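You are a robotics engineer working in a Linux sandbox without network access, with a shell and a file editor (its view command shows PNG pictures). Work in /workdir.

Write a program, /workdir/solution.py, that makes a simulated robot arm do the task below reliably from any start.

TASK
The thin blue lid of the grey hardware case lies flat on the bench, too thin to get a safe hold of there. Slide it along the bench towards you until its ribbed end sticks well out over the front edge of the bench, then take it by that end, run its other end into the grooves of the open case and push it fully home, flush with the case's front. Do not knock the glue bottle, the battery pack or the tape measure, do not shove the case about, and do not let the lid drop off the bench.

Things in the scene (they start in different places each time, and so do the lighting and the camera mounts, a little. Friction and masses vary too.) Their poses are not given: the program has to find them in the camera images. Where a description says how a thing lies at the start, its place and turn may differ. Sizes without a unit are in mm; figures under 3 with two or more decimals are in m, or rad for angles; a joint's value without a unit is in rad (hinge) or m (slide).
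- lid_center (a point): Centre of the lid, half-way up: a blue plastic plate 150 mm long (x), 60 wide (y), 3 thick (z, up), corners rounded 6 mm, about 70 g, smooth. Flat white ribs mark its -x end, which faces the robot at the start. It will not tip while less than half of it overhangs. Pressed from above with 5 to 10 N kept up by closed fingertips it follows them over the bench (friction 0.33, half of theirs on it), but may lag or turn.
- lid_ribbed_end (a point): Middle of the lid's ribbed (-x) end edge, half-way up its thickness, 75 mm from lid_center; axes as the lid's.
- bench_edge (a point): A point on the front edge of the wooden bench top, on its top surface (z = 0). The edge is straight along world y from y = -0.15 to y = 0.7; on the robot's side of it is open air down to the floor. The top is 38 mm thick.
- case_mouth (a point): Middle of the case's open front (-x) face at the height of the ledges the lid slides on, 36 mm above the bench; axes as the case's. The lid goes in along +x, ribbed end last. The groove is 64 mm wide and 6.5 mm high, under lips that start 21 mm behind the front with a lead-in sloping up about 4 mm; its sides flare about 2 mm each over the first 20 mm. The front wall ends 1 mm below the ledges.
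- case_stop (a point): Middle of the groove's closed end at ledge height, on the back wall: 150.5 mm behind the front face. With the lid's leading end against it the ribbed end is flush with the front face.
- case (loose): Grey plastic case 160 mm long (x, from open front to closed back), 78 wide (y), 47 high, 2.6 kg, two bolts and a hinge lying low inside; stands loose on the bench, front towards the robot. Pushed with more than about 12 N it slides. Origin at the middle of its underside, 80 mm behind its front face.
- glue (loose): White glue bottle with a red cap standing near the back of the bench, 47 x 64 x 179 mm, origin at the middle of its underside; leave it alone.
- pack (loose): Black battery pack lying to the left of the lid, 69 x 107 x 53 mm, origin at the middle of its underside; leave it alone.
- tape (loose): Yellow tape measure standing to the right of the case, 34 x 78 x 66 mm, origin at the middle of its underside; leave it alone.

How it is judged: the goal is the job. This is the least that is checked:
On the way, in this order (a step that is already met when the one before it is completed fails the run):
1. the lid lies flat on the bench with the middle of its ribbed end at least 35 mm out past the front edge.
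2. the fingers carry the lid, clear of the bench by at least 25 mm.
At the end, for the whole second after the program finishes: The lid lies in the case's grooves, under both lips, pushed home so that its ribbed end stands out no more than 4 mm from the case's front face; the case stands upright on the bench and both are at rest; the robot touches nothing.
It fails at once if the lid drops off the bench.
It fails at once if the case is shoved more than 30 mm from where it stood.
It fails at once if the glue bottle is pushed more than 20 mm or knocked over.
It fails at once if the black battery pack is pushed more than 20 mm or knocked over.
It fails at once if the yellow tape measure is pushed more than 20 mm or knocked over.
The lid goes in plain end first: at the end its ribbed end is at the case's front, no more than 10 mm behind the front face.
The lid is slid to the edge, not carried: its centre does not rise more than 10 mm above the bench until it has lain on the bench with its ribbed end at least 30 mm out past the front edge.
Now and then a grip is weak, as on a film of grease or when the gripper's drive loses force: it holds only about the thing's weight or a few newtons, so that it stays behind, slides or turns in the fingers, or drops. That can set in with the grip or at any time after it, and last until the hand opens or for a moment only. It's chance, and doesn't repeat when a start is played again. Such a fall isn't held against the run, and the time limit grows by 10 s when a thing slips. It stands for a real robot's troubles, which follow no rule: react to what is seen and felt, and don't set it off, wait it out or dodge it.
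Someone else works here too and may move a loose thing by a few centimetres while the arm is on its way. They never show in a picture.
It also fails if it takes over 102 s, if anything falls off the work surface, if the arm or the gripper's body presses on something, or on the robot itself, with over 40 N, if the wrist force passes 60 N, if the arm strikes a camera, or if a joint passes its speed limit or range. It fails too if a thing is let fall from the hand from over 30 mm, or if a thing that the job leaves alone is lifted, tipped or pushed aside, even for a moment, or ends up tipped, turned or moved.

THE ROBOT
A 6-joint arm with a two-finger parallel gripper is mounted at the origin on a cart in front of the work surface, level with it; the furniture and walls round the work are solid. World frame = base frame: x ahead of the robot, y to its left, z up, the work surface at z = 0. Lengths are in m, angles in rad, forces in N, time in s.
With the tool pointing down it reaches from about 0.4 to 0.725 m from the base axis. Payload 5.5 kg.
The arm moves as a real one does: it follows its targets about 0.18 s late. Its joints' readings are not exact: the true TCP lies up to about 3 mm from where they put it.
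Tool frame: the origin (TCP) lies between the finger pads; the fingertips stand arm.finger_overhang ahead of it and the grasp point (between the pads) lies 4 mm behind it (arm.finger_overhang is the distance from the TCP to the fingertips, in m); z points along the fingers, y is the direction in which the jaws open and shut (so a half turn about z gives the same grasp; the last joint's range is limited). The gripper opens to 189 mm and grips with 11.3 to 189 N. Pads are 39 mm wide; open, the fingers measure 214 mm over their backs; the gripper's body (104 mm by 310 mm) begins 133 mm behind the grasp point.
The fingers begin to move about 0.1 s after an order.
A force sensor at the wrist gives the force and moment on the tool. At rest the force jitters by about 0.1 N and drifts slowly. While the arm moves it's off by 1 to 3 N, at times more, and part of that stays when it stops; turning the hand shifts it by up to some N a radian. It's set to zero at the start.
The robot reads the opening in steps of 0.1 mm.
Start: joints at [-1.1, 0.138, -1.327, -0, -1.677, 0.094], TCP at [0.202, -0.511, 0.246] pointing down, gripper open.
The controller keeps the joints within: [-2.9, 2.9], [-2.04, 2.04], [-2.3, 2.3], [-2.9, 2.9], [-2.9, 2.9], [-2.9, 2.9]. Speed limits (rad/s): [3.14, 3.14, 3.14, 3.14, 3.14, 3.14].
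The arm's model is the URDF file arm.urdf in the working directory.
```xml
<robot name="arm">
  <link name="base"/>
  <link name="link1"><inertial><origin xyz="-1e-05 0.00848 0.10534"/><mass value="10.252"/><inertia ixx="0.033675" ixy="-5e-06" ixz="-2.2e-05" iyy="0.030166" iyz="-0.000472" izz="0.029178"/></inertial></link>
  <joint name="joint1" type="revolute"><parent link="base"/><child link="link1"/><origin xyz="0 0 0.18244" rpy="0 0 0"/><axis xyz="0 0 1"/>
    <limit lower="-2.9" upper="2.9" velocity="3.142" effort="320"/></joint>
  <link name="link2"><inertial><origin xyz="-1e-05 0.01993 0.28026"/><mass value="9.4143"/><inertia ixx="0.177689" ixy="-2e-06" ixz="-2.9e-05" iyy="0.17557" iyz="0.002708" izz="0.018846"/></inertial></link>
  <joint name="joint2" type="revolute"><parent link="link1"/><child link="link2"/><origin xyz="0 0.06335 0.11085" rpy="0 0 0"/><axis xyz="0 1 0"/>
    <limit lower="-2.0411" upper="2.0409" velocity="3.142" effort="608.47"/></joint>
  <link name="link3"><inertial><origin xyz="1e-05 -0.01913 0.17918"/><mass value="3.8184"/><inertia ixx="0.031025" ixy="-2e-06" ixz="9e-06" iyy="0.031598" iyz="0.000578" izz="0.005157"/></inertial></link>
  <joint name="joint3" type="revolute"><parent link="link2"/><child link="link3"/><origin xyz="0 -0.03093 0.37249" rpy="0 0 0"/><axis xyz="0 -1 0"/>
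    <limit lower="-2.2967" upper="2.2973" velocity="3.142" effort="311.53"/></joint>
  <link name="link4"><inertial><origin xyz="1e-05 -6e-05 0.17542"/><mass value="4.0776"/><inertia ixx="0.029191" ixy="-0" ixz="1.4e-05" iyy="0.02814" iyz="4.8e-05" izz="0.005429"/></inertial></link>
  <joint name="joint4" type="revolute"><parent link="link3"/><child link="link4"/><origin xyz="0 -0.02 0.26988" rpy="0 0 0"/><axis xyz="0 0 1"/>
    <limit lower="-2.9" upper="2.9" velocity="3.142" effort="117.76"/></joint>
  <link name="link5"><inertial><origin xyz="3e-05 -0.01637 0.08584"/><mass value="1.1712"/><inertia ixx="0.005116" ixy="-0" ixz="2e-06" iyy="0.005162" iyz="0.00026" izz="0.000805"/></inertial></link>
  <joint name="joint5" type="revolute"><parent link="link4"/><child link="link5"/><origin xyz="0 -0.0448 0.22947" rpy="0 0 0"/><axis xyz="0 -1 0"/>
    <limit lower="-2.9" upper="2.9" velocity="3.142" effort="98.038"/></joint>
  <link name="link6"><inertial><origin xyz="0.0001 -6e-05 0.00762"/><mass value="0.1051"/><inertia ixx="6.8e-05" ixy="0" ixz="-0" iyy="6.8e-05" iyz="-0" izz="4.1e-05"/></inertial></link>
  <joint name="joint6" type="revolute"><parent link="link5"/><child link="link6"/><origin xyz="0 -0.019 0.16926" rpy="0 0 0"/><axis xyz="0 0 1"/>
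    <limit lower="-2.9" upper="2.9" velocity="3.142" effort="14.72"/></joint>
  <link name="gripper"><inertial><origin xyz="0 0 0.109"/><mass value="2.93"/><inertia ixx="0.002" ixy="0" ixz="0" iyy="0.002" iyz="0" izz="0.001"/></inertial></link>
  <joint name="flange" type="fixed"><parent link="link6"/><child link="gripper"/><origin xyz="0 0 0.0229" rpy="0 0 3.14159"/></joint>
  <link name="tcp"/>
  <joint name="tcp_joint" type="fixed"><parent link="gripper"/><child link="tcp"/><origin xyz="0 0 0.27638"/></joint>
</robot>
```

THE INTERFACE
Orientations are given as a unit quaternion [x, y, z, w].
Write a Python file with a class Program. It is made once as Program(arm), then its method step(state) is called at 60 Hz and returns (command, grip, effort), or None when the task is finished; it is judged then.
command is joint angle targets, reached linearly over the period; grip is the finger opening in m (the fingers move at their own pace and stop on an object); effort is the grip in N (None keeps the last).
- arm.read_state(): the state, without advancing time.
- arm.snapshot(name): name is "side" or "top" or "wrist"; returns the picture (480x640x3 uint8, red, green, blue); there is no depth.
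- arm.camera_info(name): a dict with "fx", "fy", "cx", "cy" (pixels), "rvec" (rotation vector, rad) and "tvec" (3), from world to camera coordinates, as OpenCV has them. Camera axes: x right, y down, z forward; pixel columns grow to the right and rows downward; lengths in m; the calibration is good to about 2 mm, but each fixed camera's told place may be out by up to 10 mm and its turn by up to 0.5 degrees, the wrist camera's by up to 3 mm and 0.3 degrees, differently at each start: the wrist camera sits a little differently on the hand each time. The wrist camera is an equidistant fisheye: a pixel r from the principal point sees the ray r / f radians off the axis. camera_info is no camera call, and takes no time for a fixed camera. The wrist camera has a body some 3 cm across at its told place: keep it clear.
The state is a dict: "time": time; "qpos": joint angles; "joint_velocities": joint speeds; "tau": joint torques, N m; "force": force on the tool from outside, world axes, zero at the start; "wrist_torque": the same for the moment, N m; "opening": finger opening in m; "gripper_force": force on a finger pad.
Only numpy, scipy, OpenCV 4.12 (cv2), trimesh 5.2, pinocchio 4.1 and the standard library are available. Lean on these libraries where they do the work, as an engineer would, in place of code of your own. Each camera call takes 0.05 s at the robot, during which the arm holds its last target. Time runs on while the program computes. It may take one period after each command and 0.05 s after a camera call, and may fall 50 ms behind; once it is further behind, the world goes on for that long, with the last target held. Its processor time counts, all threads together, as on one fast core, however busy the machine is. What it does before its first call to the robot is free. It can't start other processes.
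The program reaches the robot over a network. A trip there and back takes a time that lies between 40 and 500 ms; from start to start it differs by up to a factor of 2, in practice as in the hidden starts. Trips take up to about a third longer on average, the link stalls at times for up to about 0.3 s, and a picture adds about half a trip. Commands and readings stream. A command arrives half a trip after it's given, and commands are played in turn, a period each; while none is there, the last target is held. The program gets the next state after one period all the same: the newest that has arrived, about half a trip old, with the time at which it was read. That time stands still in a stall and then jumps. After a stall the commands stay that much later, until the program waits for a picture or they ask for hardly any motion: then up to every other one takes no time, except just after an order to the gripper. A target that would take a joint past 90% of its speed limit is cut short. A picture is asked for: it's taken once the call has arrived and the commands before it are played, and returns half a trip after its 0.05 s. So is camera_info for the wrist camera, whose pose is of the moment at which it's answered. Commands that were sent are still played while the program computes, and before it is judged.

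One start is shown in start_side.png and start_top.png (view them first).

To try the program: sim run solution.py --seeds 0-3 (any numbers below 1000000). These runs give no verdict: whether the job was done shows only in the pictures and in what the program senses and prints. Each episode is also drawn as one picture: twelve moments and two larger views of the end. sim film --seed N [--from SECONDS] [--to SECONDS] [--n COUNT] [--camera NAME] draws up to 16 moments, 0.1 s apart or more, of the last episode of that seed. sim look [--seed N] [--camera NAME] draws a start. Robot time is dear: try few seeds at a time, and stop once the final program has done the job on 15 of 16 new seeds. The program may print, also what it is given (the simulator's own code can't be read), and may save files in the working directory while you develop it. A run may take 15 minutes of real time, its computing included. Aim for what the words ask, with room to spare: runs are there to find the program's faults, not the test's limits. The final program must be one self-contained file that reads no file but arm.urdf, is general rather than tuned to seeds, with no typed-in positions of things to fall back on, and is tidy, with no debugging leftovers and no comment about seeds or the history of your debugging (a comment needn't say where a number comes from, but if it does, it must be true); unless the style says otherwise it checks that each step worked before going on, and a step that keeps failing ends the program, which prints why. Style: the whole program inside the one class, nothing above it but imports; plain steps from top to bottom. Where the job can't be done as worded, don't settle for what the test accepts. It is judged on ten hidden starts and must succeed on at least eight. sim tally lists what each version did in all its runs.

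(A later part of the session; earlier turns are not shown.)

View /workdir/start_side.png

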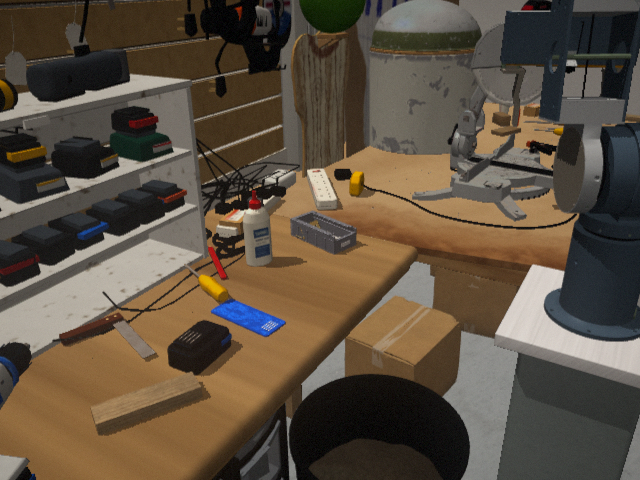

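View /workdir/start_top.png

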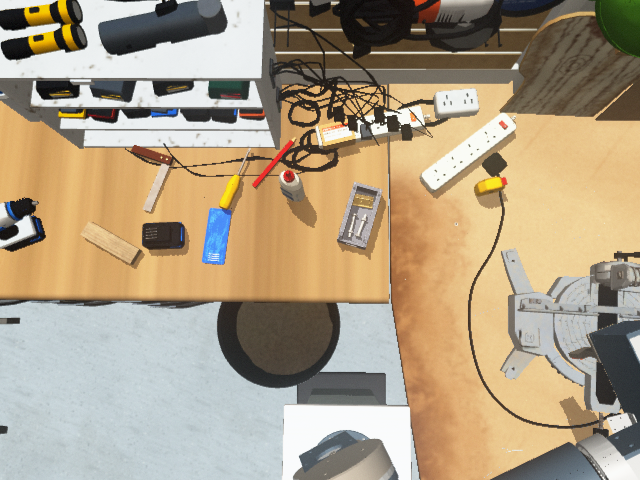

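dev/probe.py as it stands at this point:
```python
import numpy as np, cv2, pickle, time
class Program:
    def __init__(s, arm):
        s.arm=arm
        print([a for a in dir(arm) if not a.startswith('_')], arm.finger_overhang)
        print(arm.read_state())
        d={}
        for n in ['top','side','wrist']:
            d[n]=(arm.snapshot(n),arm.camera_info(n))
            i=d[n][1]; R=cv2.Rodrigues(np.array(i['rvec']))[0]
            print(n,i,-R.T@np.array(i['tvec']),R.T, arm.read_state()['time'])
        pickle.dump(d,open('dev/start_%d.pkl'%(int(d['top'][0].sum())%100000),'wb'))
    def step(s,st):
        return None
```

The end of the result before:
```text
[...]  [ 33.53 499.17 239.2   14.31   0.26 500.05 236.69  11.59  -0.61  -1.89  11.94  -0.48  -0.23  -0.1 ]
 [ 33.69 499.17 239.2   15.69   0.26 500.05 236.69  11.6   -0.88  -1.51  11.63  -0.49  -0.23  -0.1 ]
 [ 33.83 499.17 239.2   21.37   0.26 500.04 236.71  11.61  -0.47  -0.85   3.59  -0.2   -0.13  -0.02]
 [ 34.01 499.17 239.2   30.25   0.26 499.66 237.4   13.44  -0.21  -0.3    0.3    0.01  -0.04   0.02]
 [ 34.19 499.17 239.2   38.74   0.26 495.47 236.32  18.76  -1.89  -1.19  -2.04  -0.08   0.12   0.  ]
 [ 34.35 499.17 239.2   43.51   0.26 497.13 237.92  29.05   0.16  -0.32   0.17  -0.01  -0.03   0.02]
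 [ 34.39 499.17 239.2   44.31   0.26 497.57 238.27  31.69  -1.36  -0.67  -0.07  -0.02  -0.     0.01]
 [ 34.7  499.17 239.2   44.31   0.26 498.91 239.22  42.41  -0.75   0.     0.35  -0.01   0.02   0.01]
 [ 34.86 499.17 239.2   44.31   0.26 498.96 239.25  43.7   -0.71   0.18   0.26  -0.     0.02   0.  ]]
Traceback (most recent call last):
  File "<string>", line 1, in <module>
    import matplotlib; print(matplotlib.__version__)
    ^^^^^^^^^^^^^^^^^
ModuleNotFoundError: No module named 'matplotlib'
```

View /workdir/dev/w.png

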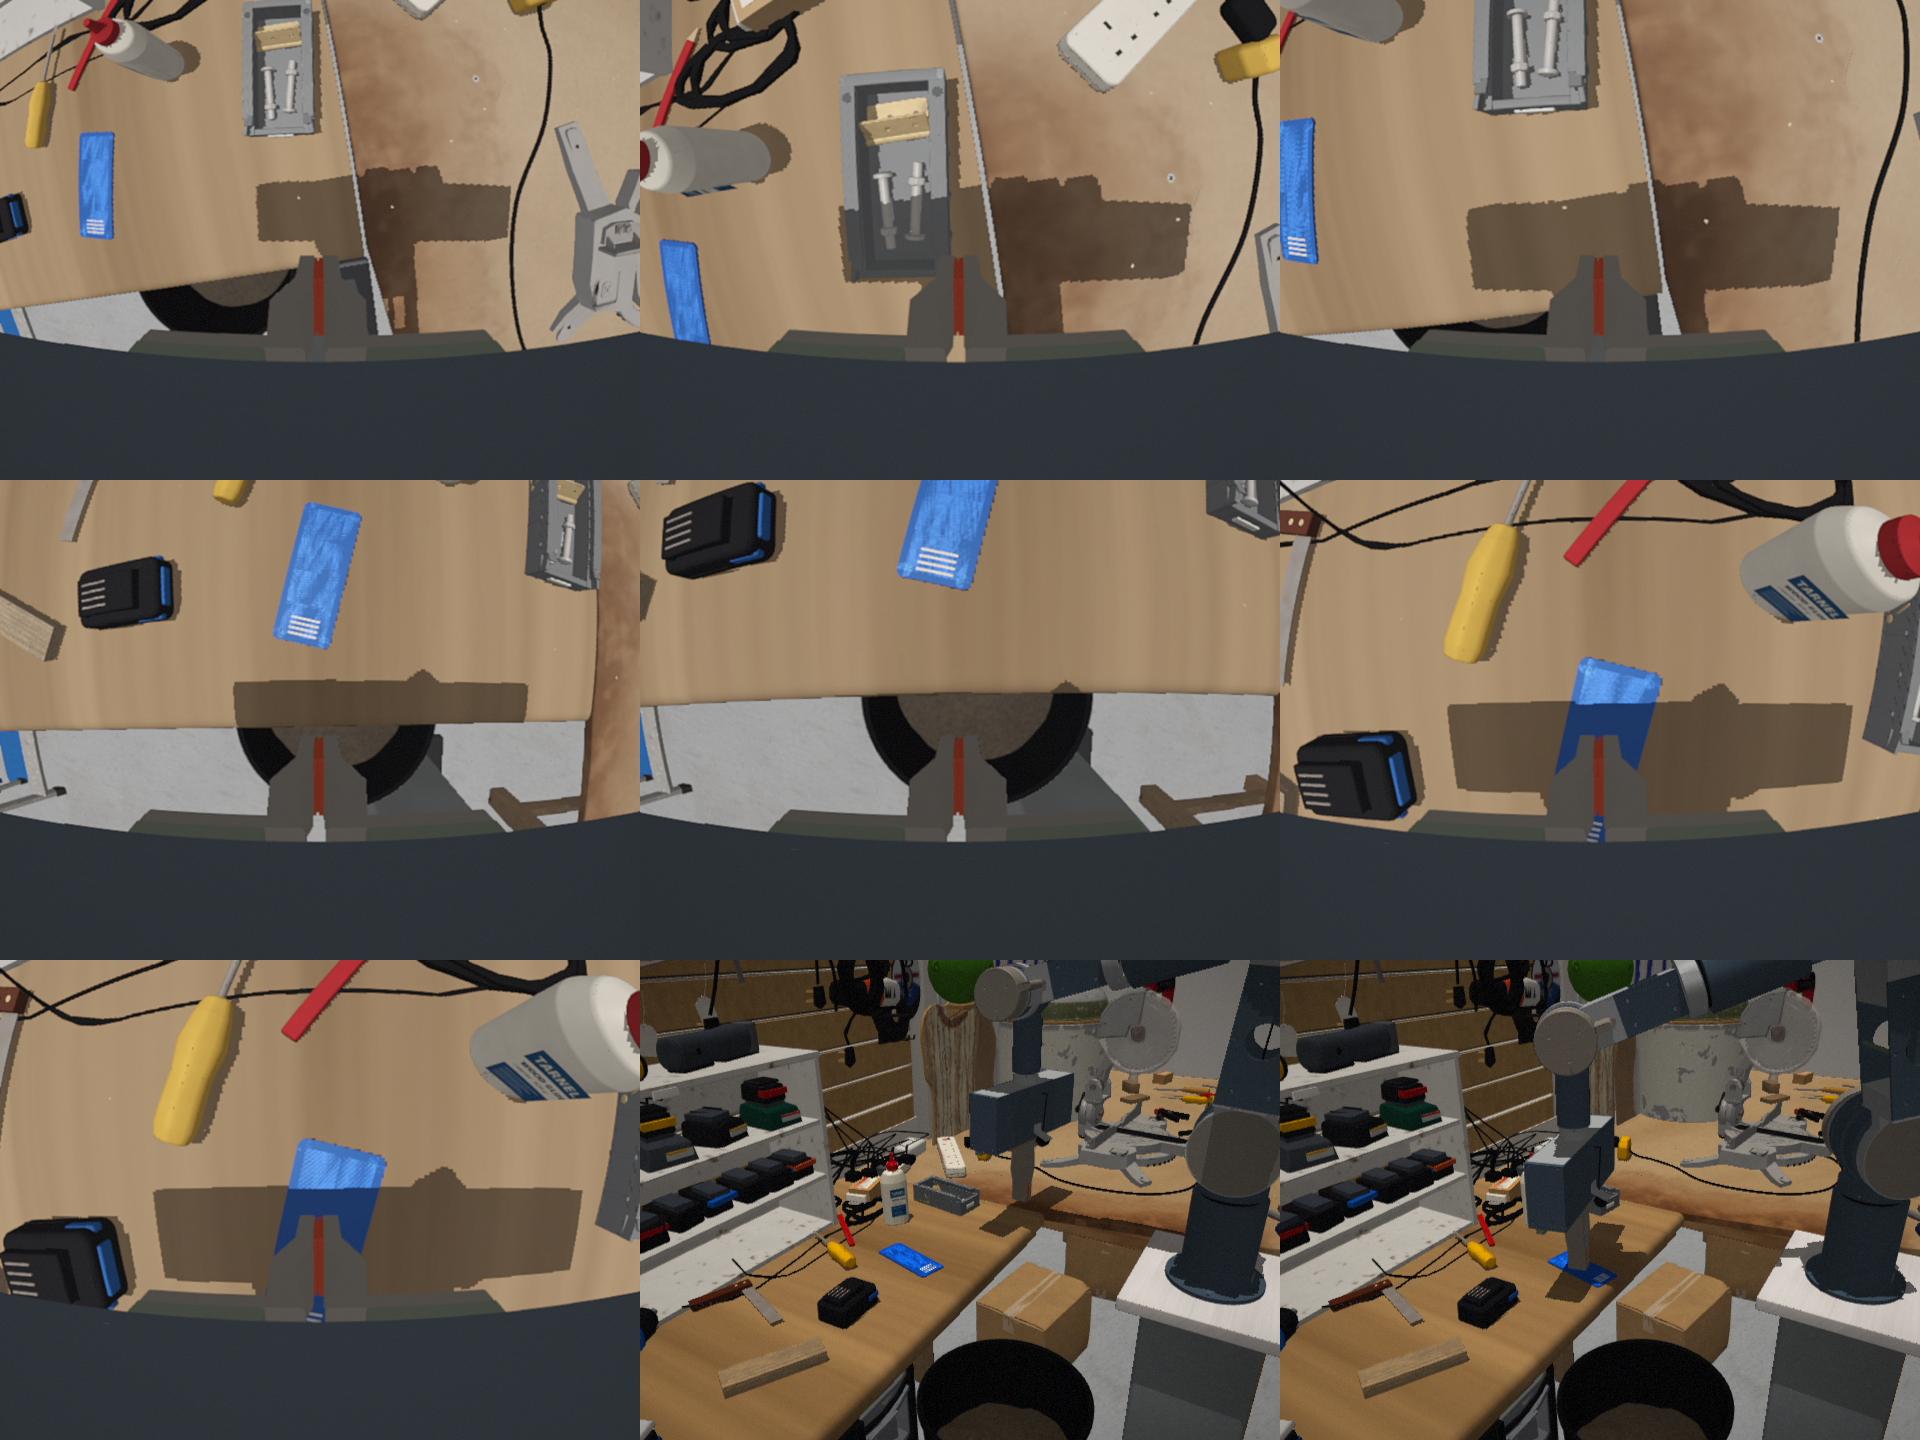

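```bash
cd /workdir; cat > dev/u.py <<'E'
import cv2,numpy as np,pickle
np.set_printoptions(precision=3,suppress=True,linewidth=200,threshold=100000)
def proj(r,P):
    i=r[2]; R=cv2.Rodrigues(np.array(i['rvec']))[0]; X=P@R.T+i['tvec']; x=X[...,:2]/X[...,2:]
    if r[0]=='wrist':
        t=np.linalg.norm(x,axis=-1,keepdims=True); x=x*np.arctan(t)/t
    return x*i['fx']+[i['cx'],i['cy']]
def bp(r,uv,z):
    i=r[2]; R=cv2.Rodrigues(np.array(i['rvec']))[0]; C=-R.T@i['tvec']
    x=(np.array(uv,float)-[i['cx'],i['cy']])/i['fx']
    if r[0]=='wrist':
        t=np.linalg.norm(x,axis=1,keepdims=True); x=x*np.tan(t)/t
    d=np.c_[x,np.ones(len(x))]@R
    return (C+d*((z-C[2])/d[:,2:]))[:,:2]
E
cat > dev/a.py <<'E'
from u import *
p,l=pickle.load(open('dev/p2.pkl','rb'))
w=[x for x in p if x[0]=='wrist']
for r,lo,hi,cols in [(w[3],230,256,range(20,580,40)),(w[4],195,235,range(20,620,40)),(p[0],295,320,range(20,380,40))]:
    im=r[1].astype(float); g=im[...,0]-im[...,2]
    uv=[(c,lo+.5+np.argmin(np.diff(g[lo:hi,c-2:c+3].mean(1)))) for c in cols]
    P=bp(r,uv,0); print(P.T*1000, np.degrees(np.polyfit(P[:,1],P[:,0],1)[0]))
for r in w:
    i=r[2]; R=cv2.Rodrigues(np.array(i['rvec']))[0]; print(r[3],-R.T@i['tvec']-r[3][:3],R[0],R[2])
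z=lambda im,x,y,W,H,k:cv2.resize(im[y:y+H,x:x+W],None,fx=k,fy=k,interpolation=cv2.INTER_CUBIC)
d=[pickle.load(open('dev/start_%d.pkl'%i,'rb'))['wrist'][0] for i in (19824,73386)]
a=np.hstack([w[7][1],w[8][1],cv2.addWeighted(d[0],.5,d[1],.5,0)])
b=np.hstack([z(w[1][1],180,55,160,240,4),np.vstack([z(w[2][1],170,0,160,120,4),z(w[2][1],240,230,160,120,4)]),z(w[0][1],230,0,107,160,6)[:,:640]])
cv2.imwrite('dev/w.png',np.vstack([a,b])[:,:,::-1])
E
python3 dev/a.py
```

View /workdir/dev/w.png

```text
[[403.378 404.102 404.634 406.234 407.644 407.789 407.883 410.138 410.143 411.23  411.2   413.45  414.642 414.7  ]
 [660.369 577.876 509.419 450.282 397.73  349.744 304.635 261.141 218.32  175.116 130.436  83.307  32.068 -25.322]] -1.0218837413310973
[[403.294 404.975 405.725 406.602 406.741 407.893 409.179 410.618 409.794 409.976 409.525 411.819 411.835 413.025 413.66 ]
 [555.101 492.917 441.437 397.054 357.618 321.437 287.45  254.742 222.504 189.939 156.246 120.72   81.987  38.822 -11.004]] -1.014272048629668
[[419.812 417.238 417.219 417.201 414.627 414.609 414.59  414.572 411.998]
 [845.32  742.012 638.934 535.825 432.563 329.426 226.259 123.061  19.847]] 0.4360014292699086
[ 0.46 -0.06  0.22 -0.15] [ 0.083 -0.015  0.236] [-0.149 -0.989 -0.001] [-0.227  0.035 -0.973]
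[ 0.58 -0.08  0.08 -0.15] [ 0.083 -0.015  0.236] [-0.15  -0.989 -0.001] [-0.227  0.035 -0.973]
[ 0.45 -0.06  0.06 -0.15] [ 0.083 -0.015  0.236] [-0.149 -0.989 -0.001] [-0.227  0.035 -0.973]
[0.42  0.239 0.15  0.   ] [ 0.084 -0.003  0.236] [-0.    -1.    -0.001] [-0.229  0.001 -0.973]
[0.37  0.239 0.06  0.   ] [ 0.085 -0.003  0.236] [ 0. -1. -0.] [-0.229  0.    -0.973]
[0.579 0.239 0.03  0.   ] [ 0.085 -0.003  0.236] [ 0. -1. -0.] [-0.229  0.    -0.973]
[0.579 0.239 0.011 0.   ] [ 0.085 -0.003  0.236] [-0.    -1.    -0.002] [-0.229  0.002 -0.973]
[0.499 0.239 0.014 0.   ] [ 0.086 -0.005  0.234] [-0.002 -1.     0.   ] [-0.232  0.    -0.973]
[0.499 0.239 0.014 0.258] [0.084 0.016 0.233] [ 0.25  -0.968 -0.   ] [-0.225 -0.058 -0.973]
```

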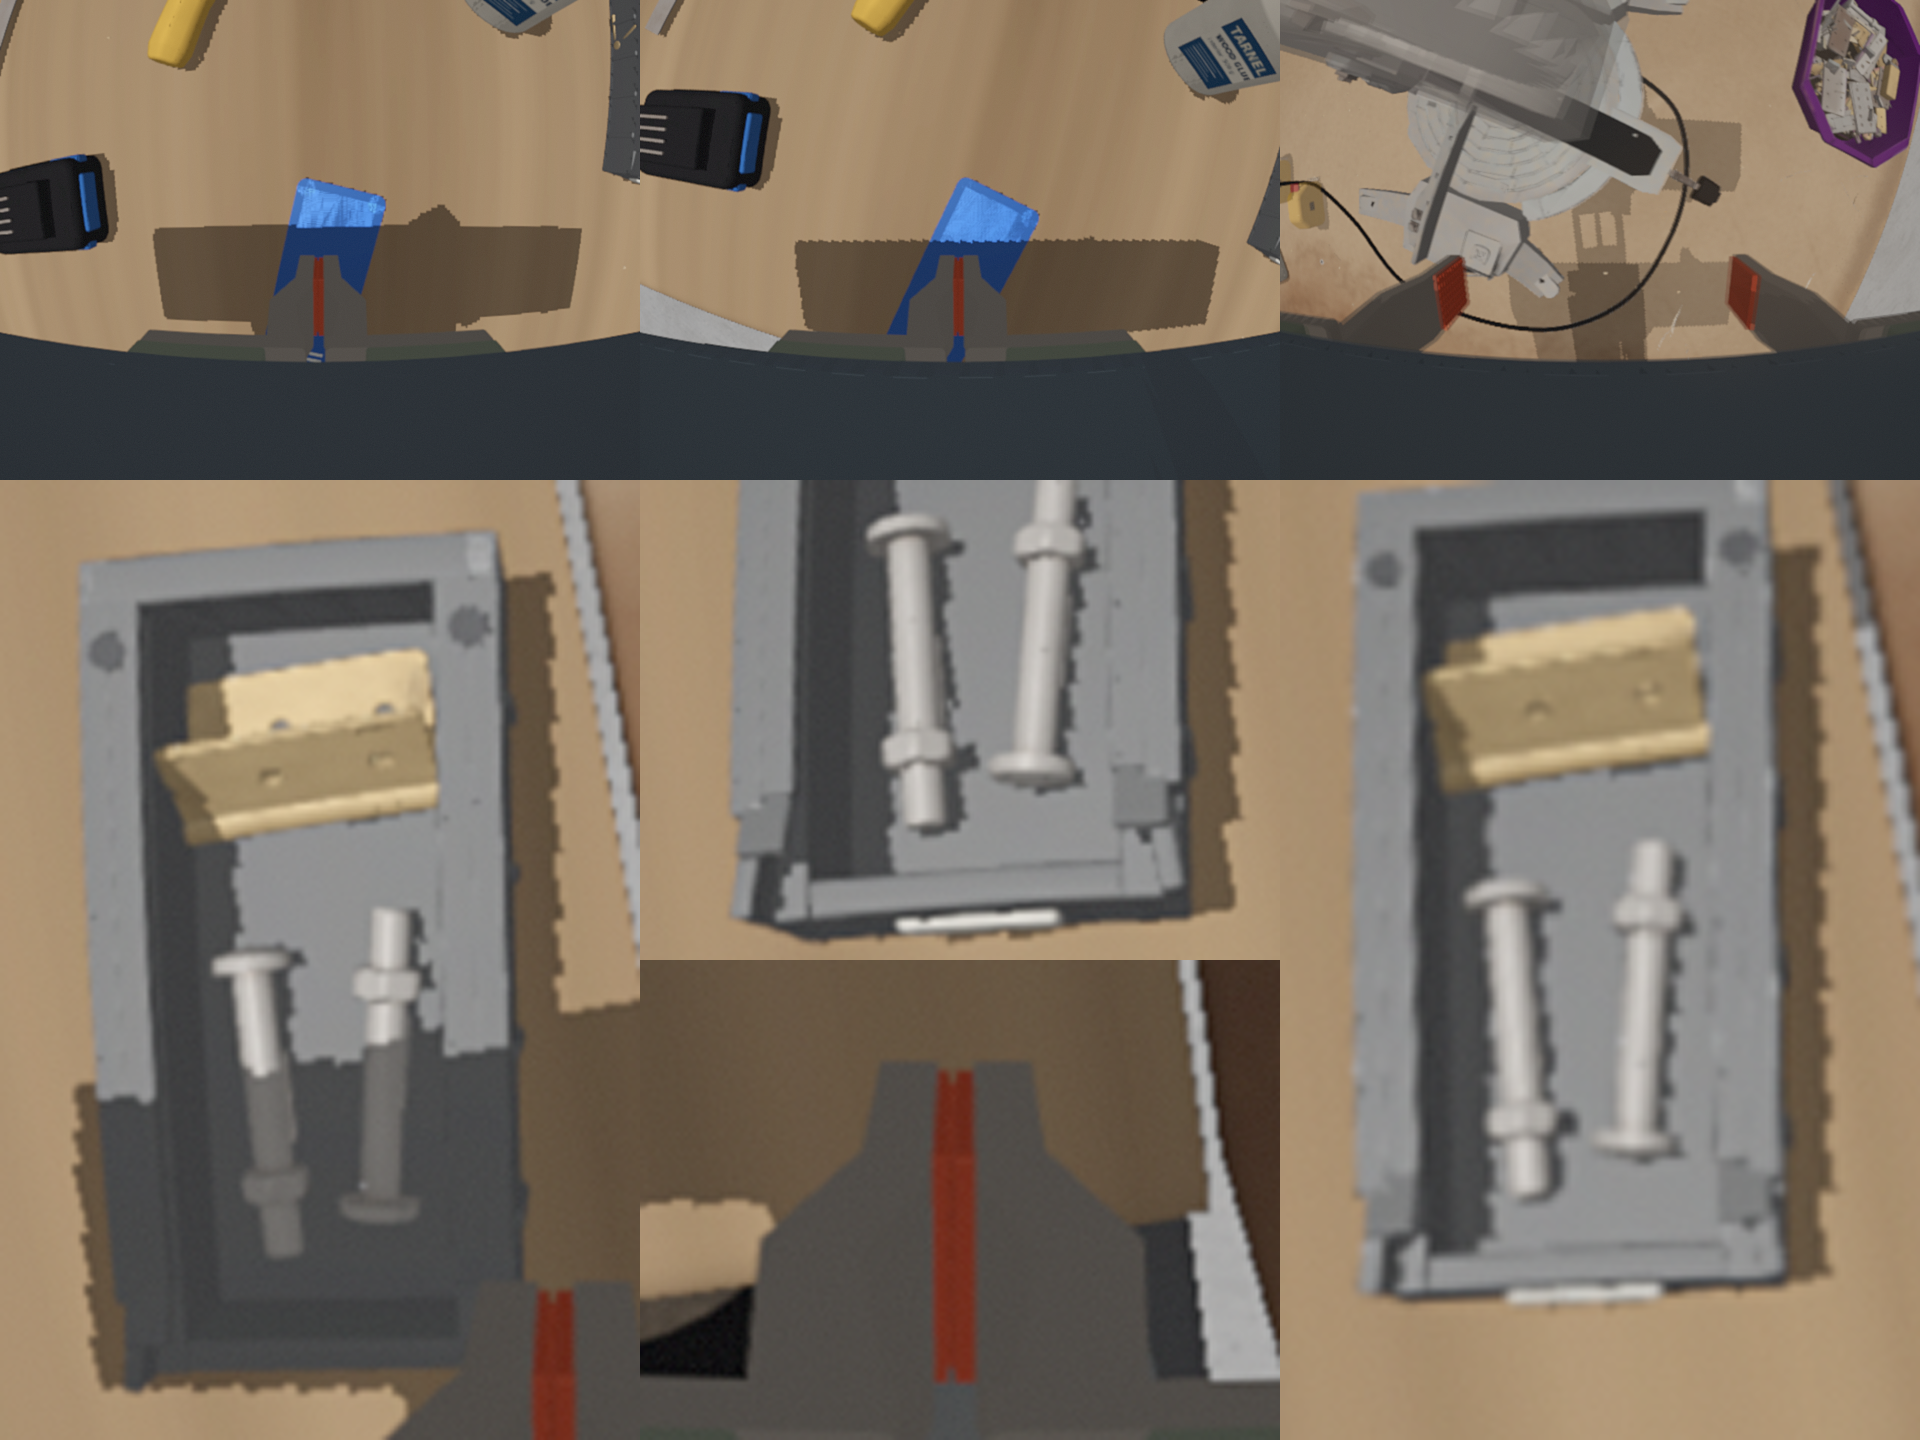

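```bash
cd /workdir; sim run dev/probe.py --seeds 2-13 >/dev/null; cat > dev/a.py <<'E'
from u import *
import glob
T=[]
for f in sorted(glob.glob('dev/start_*.pkl')):
    d=pickle.load(open(f,'rb')); r=('top',)+d['top']
    X,Y=np.meshgrid(np.arange(.9,.3,-.002),np.arange(.6,-.36,-.002),indexing='ij')
    uv=proj(r,np.dstack([X,Y,0*X])).astype('f4'); T.append(cv2.remap(r[1],uv,None,cv2.INTER_LINEAR))
    im=d['wrist'][0].astype(float); m=((im[...,0]>1.9*im[...,1])&(im[...,0]>2*im[...,2])).astype('u1'); m[:240]=0
    n,l,s,c=cv2.connectedComponentsWithStats(m); k=np.argsort(-s[1:,4])[:2]+1; k=k[np.argsort(c[k,0])]
    print(f,c[k].mean(0),np.degrees(np.arctan2(*(c[k[1]]-c[k[0]])[::-1])).round(2),s[k,1],s[k,4],im[420:460,200:400].mean((0,1)),d['wrist'][1]['tvec'])
    im=r[1].astype(float); m=((im[...,0]>2.2*im[...,1])&(im[...,0]>2.2*im[...,2])&(im[...,0]>90)).astype('u1')
    n,l,s,c=cv2.connectedComponentsWithStats(m); P=bp(r,c,.155)
    print('    ',[(P[i].round(3).tolist(),s[i,2:].tolist()) for i in range(1,n) if s[i,4]>15 and .5<P[i,0]<.85 and -.2<P[i,1]<.35])
cv2.imwrite('dev/w.png',np.vstack([np.hstack(T[i:i+4]) for i in (0,4,8)])[:,:,::-1])
E
python3 dev/a.py
```

View /workdir/dev/w.png

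```text
dev/start_16449.pkl [318.936 290.575] -0.05 [256 256] [1569 1592] [33.556 37.712 42.158] [-0.002  0.506  0.615]
     [([0.736, 0.185], [42, 46, 274]), ([0.729, 0.081], [11, 12, 84])]
dev/start_1713.pkl [320.355 289.564] 0.13 [255 256] [1492 1504] [43.987 49.45  55.71 ] [-0.002  0.506  0.615]
     [([0.747, 0.192], [41, 49, 289]), ([0.747, 0.147], [11, 12, 98])]
dev/start_19744.pkl [316.846 290.469] 0.27 [255 256] [1566 1539] [37.255 40.318 43.109] [-0.002  0.506  0.615]
     [([0.735, 0.185], [40, 48, 286]), ([0.734, 0.108], [11, 11, 91])]
dev/start_19824.pkl [318.6   291.975] -0.09 [258 257] [1522 1544] [37.684 42.773 47.772] [-0.002  0.506  0.615]
     [([0.743, 0.189], [42, 48, 293]), ([0.714, 0.103], [11, 12, 100])]
dev/start_38020.pkl [318.442 297.499] -1.47 [273 255] [ 645 1114] [36.131 39.678 43.272] [-0.002  0.506  0.615]
     [([0.745, 0.191], [42, 47, 277]), ([0.762, 0.095], [10, 11, 78])]
dev/start_44930.pkl [315.156 290.649] -0.06 [257 256] [1551 1498] [44.372 48.47  52.425] [-0.002  0.506  0.615]
     [([0.736, 0.191], [40, 48, 281]), ([0.694, 0.081], [11, 11, 94])]
dev/start_61918.pkl [318.994 285.42 ] 0.18 [251 252] [1546 1528] [37.879 41.326 44.877] [-0.002  0.506  0.615]
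     [([0.733, 0.186], [40, 47, 277]), ([0.708, 0.106], [11, 12, 89])]
dev/start_67270.pkl [317.089 289.903] -0.03 [256 255] [1539 1524] [31.312 34.737 38.223] [-0.002  0.506  0.615]
     [([0.738, 0.191], [41, 49, 300]), ([0.726, 0.104], [11, 11, 85])]
dev/start_68004.pkl [318.788 291.845] 0.23 [257 258] [1519 1518] [35.308 39.803 43.138] [-0.002  0.506  0.615]
     [([0.745, 0.191], [40, 48, 279]), ([0.721, 0.158], [11, 11, 80])]
dev/start_73386.pkl [315.306 293.309] 0.97 [257 257] [1570 1150] [50.608 55.864 59.5  ] [-0.002  0.506  0.615]
     [([0.729, 0.2], [41, 50, 300]), ([0.73, 0.068], [11, 12, 94])]
dev/start_83408.pkl [317.651 289.659] 0.04 [256 255] [1522 1539] [40.814 45.584 49.221] [-0.002  0.506  0.615]
     [([0.738, 0.182], [40, 48, 288]), ([0.743, 0.063], [11, 12, 94])]
dev/start_85771.pkl [322.322 292.895] 2.14 [254 269] [1492  339] [33.76  37.773 42.26 ] [-0.002  0.506  0.615]
     [([0.728, 0.188], [41, 50, 294]), ([0.715, 0.132], [11, 11, 87])]
dev/start_93274.pkl [317.111 288.802] 0.12 [254 254] [1568 1560] [40.948 46.091 52.214] [-0.002  0.506  0.615]
     [([0.737, 0.193], [42, 46, 281]), ([0.683, 0.156], [10, 11, 83])]
dev/start_95356.pkl [319.633 291.713] 0.14 [258 258] [1507 1549] [38.807 42.457 47.108] [-0.002  0.506  0.615]
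     [([0.847, 0.239], [26, 8, 90]), ([0.722, 0.188], [42, 48, 293]), ([0.725, 0.089], [11, 12, 83])]
```

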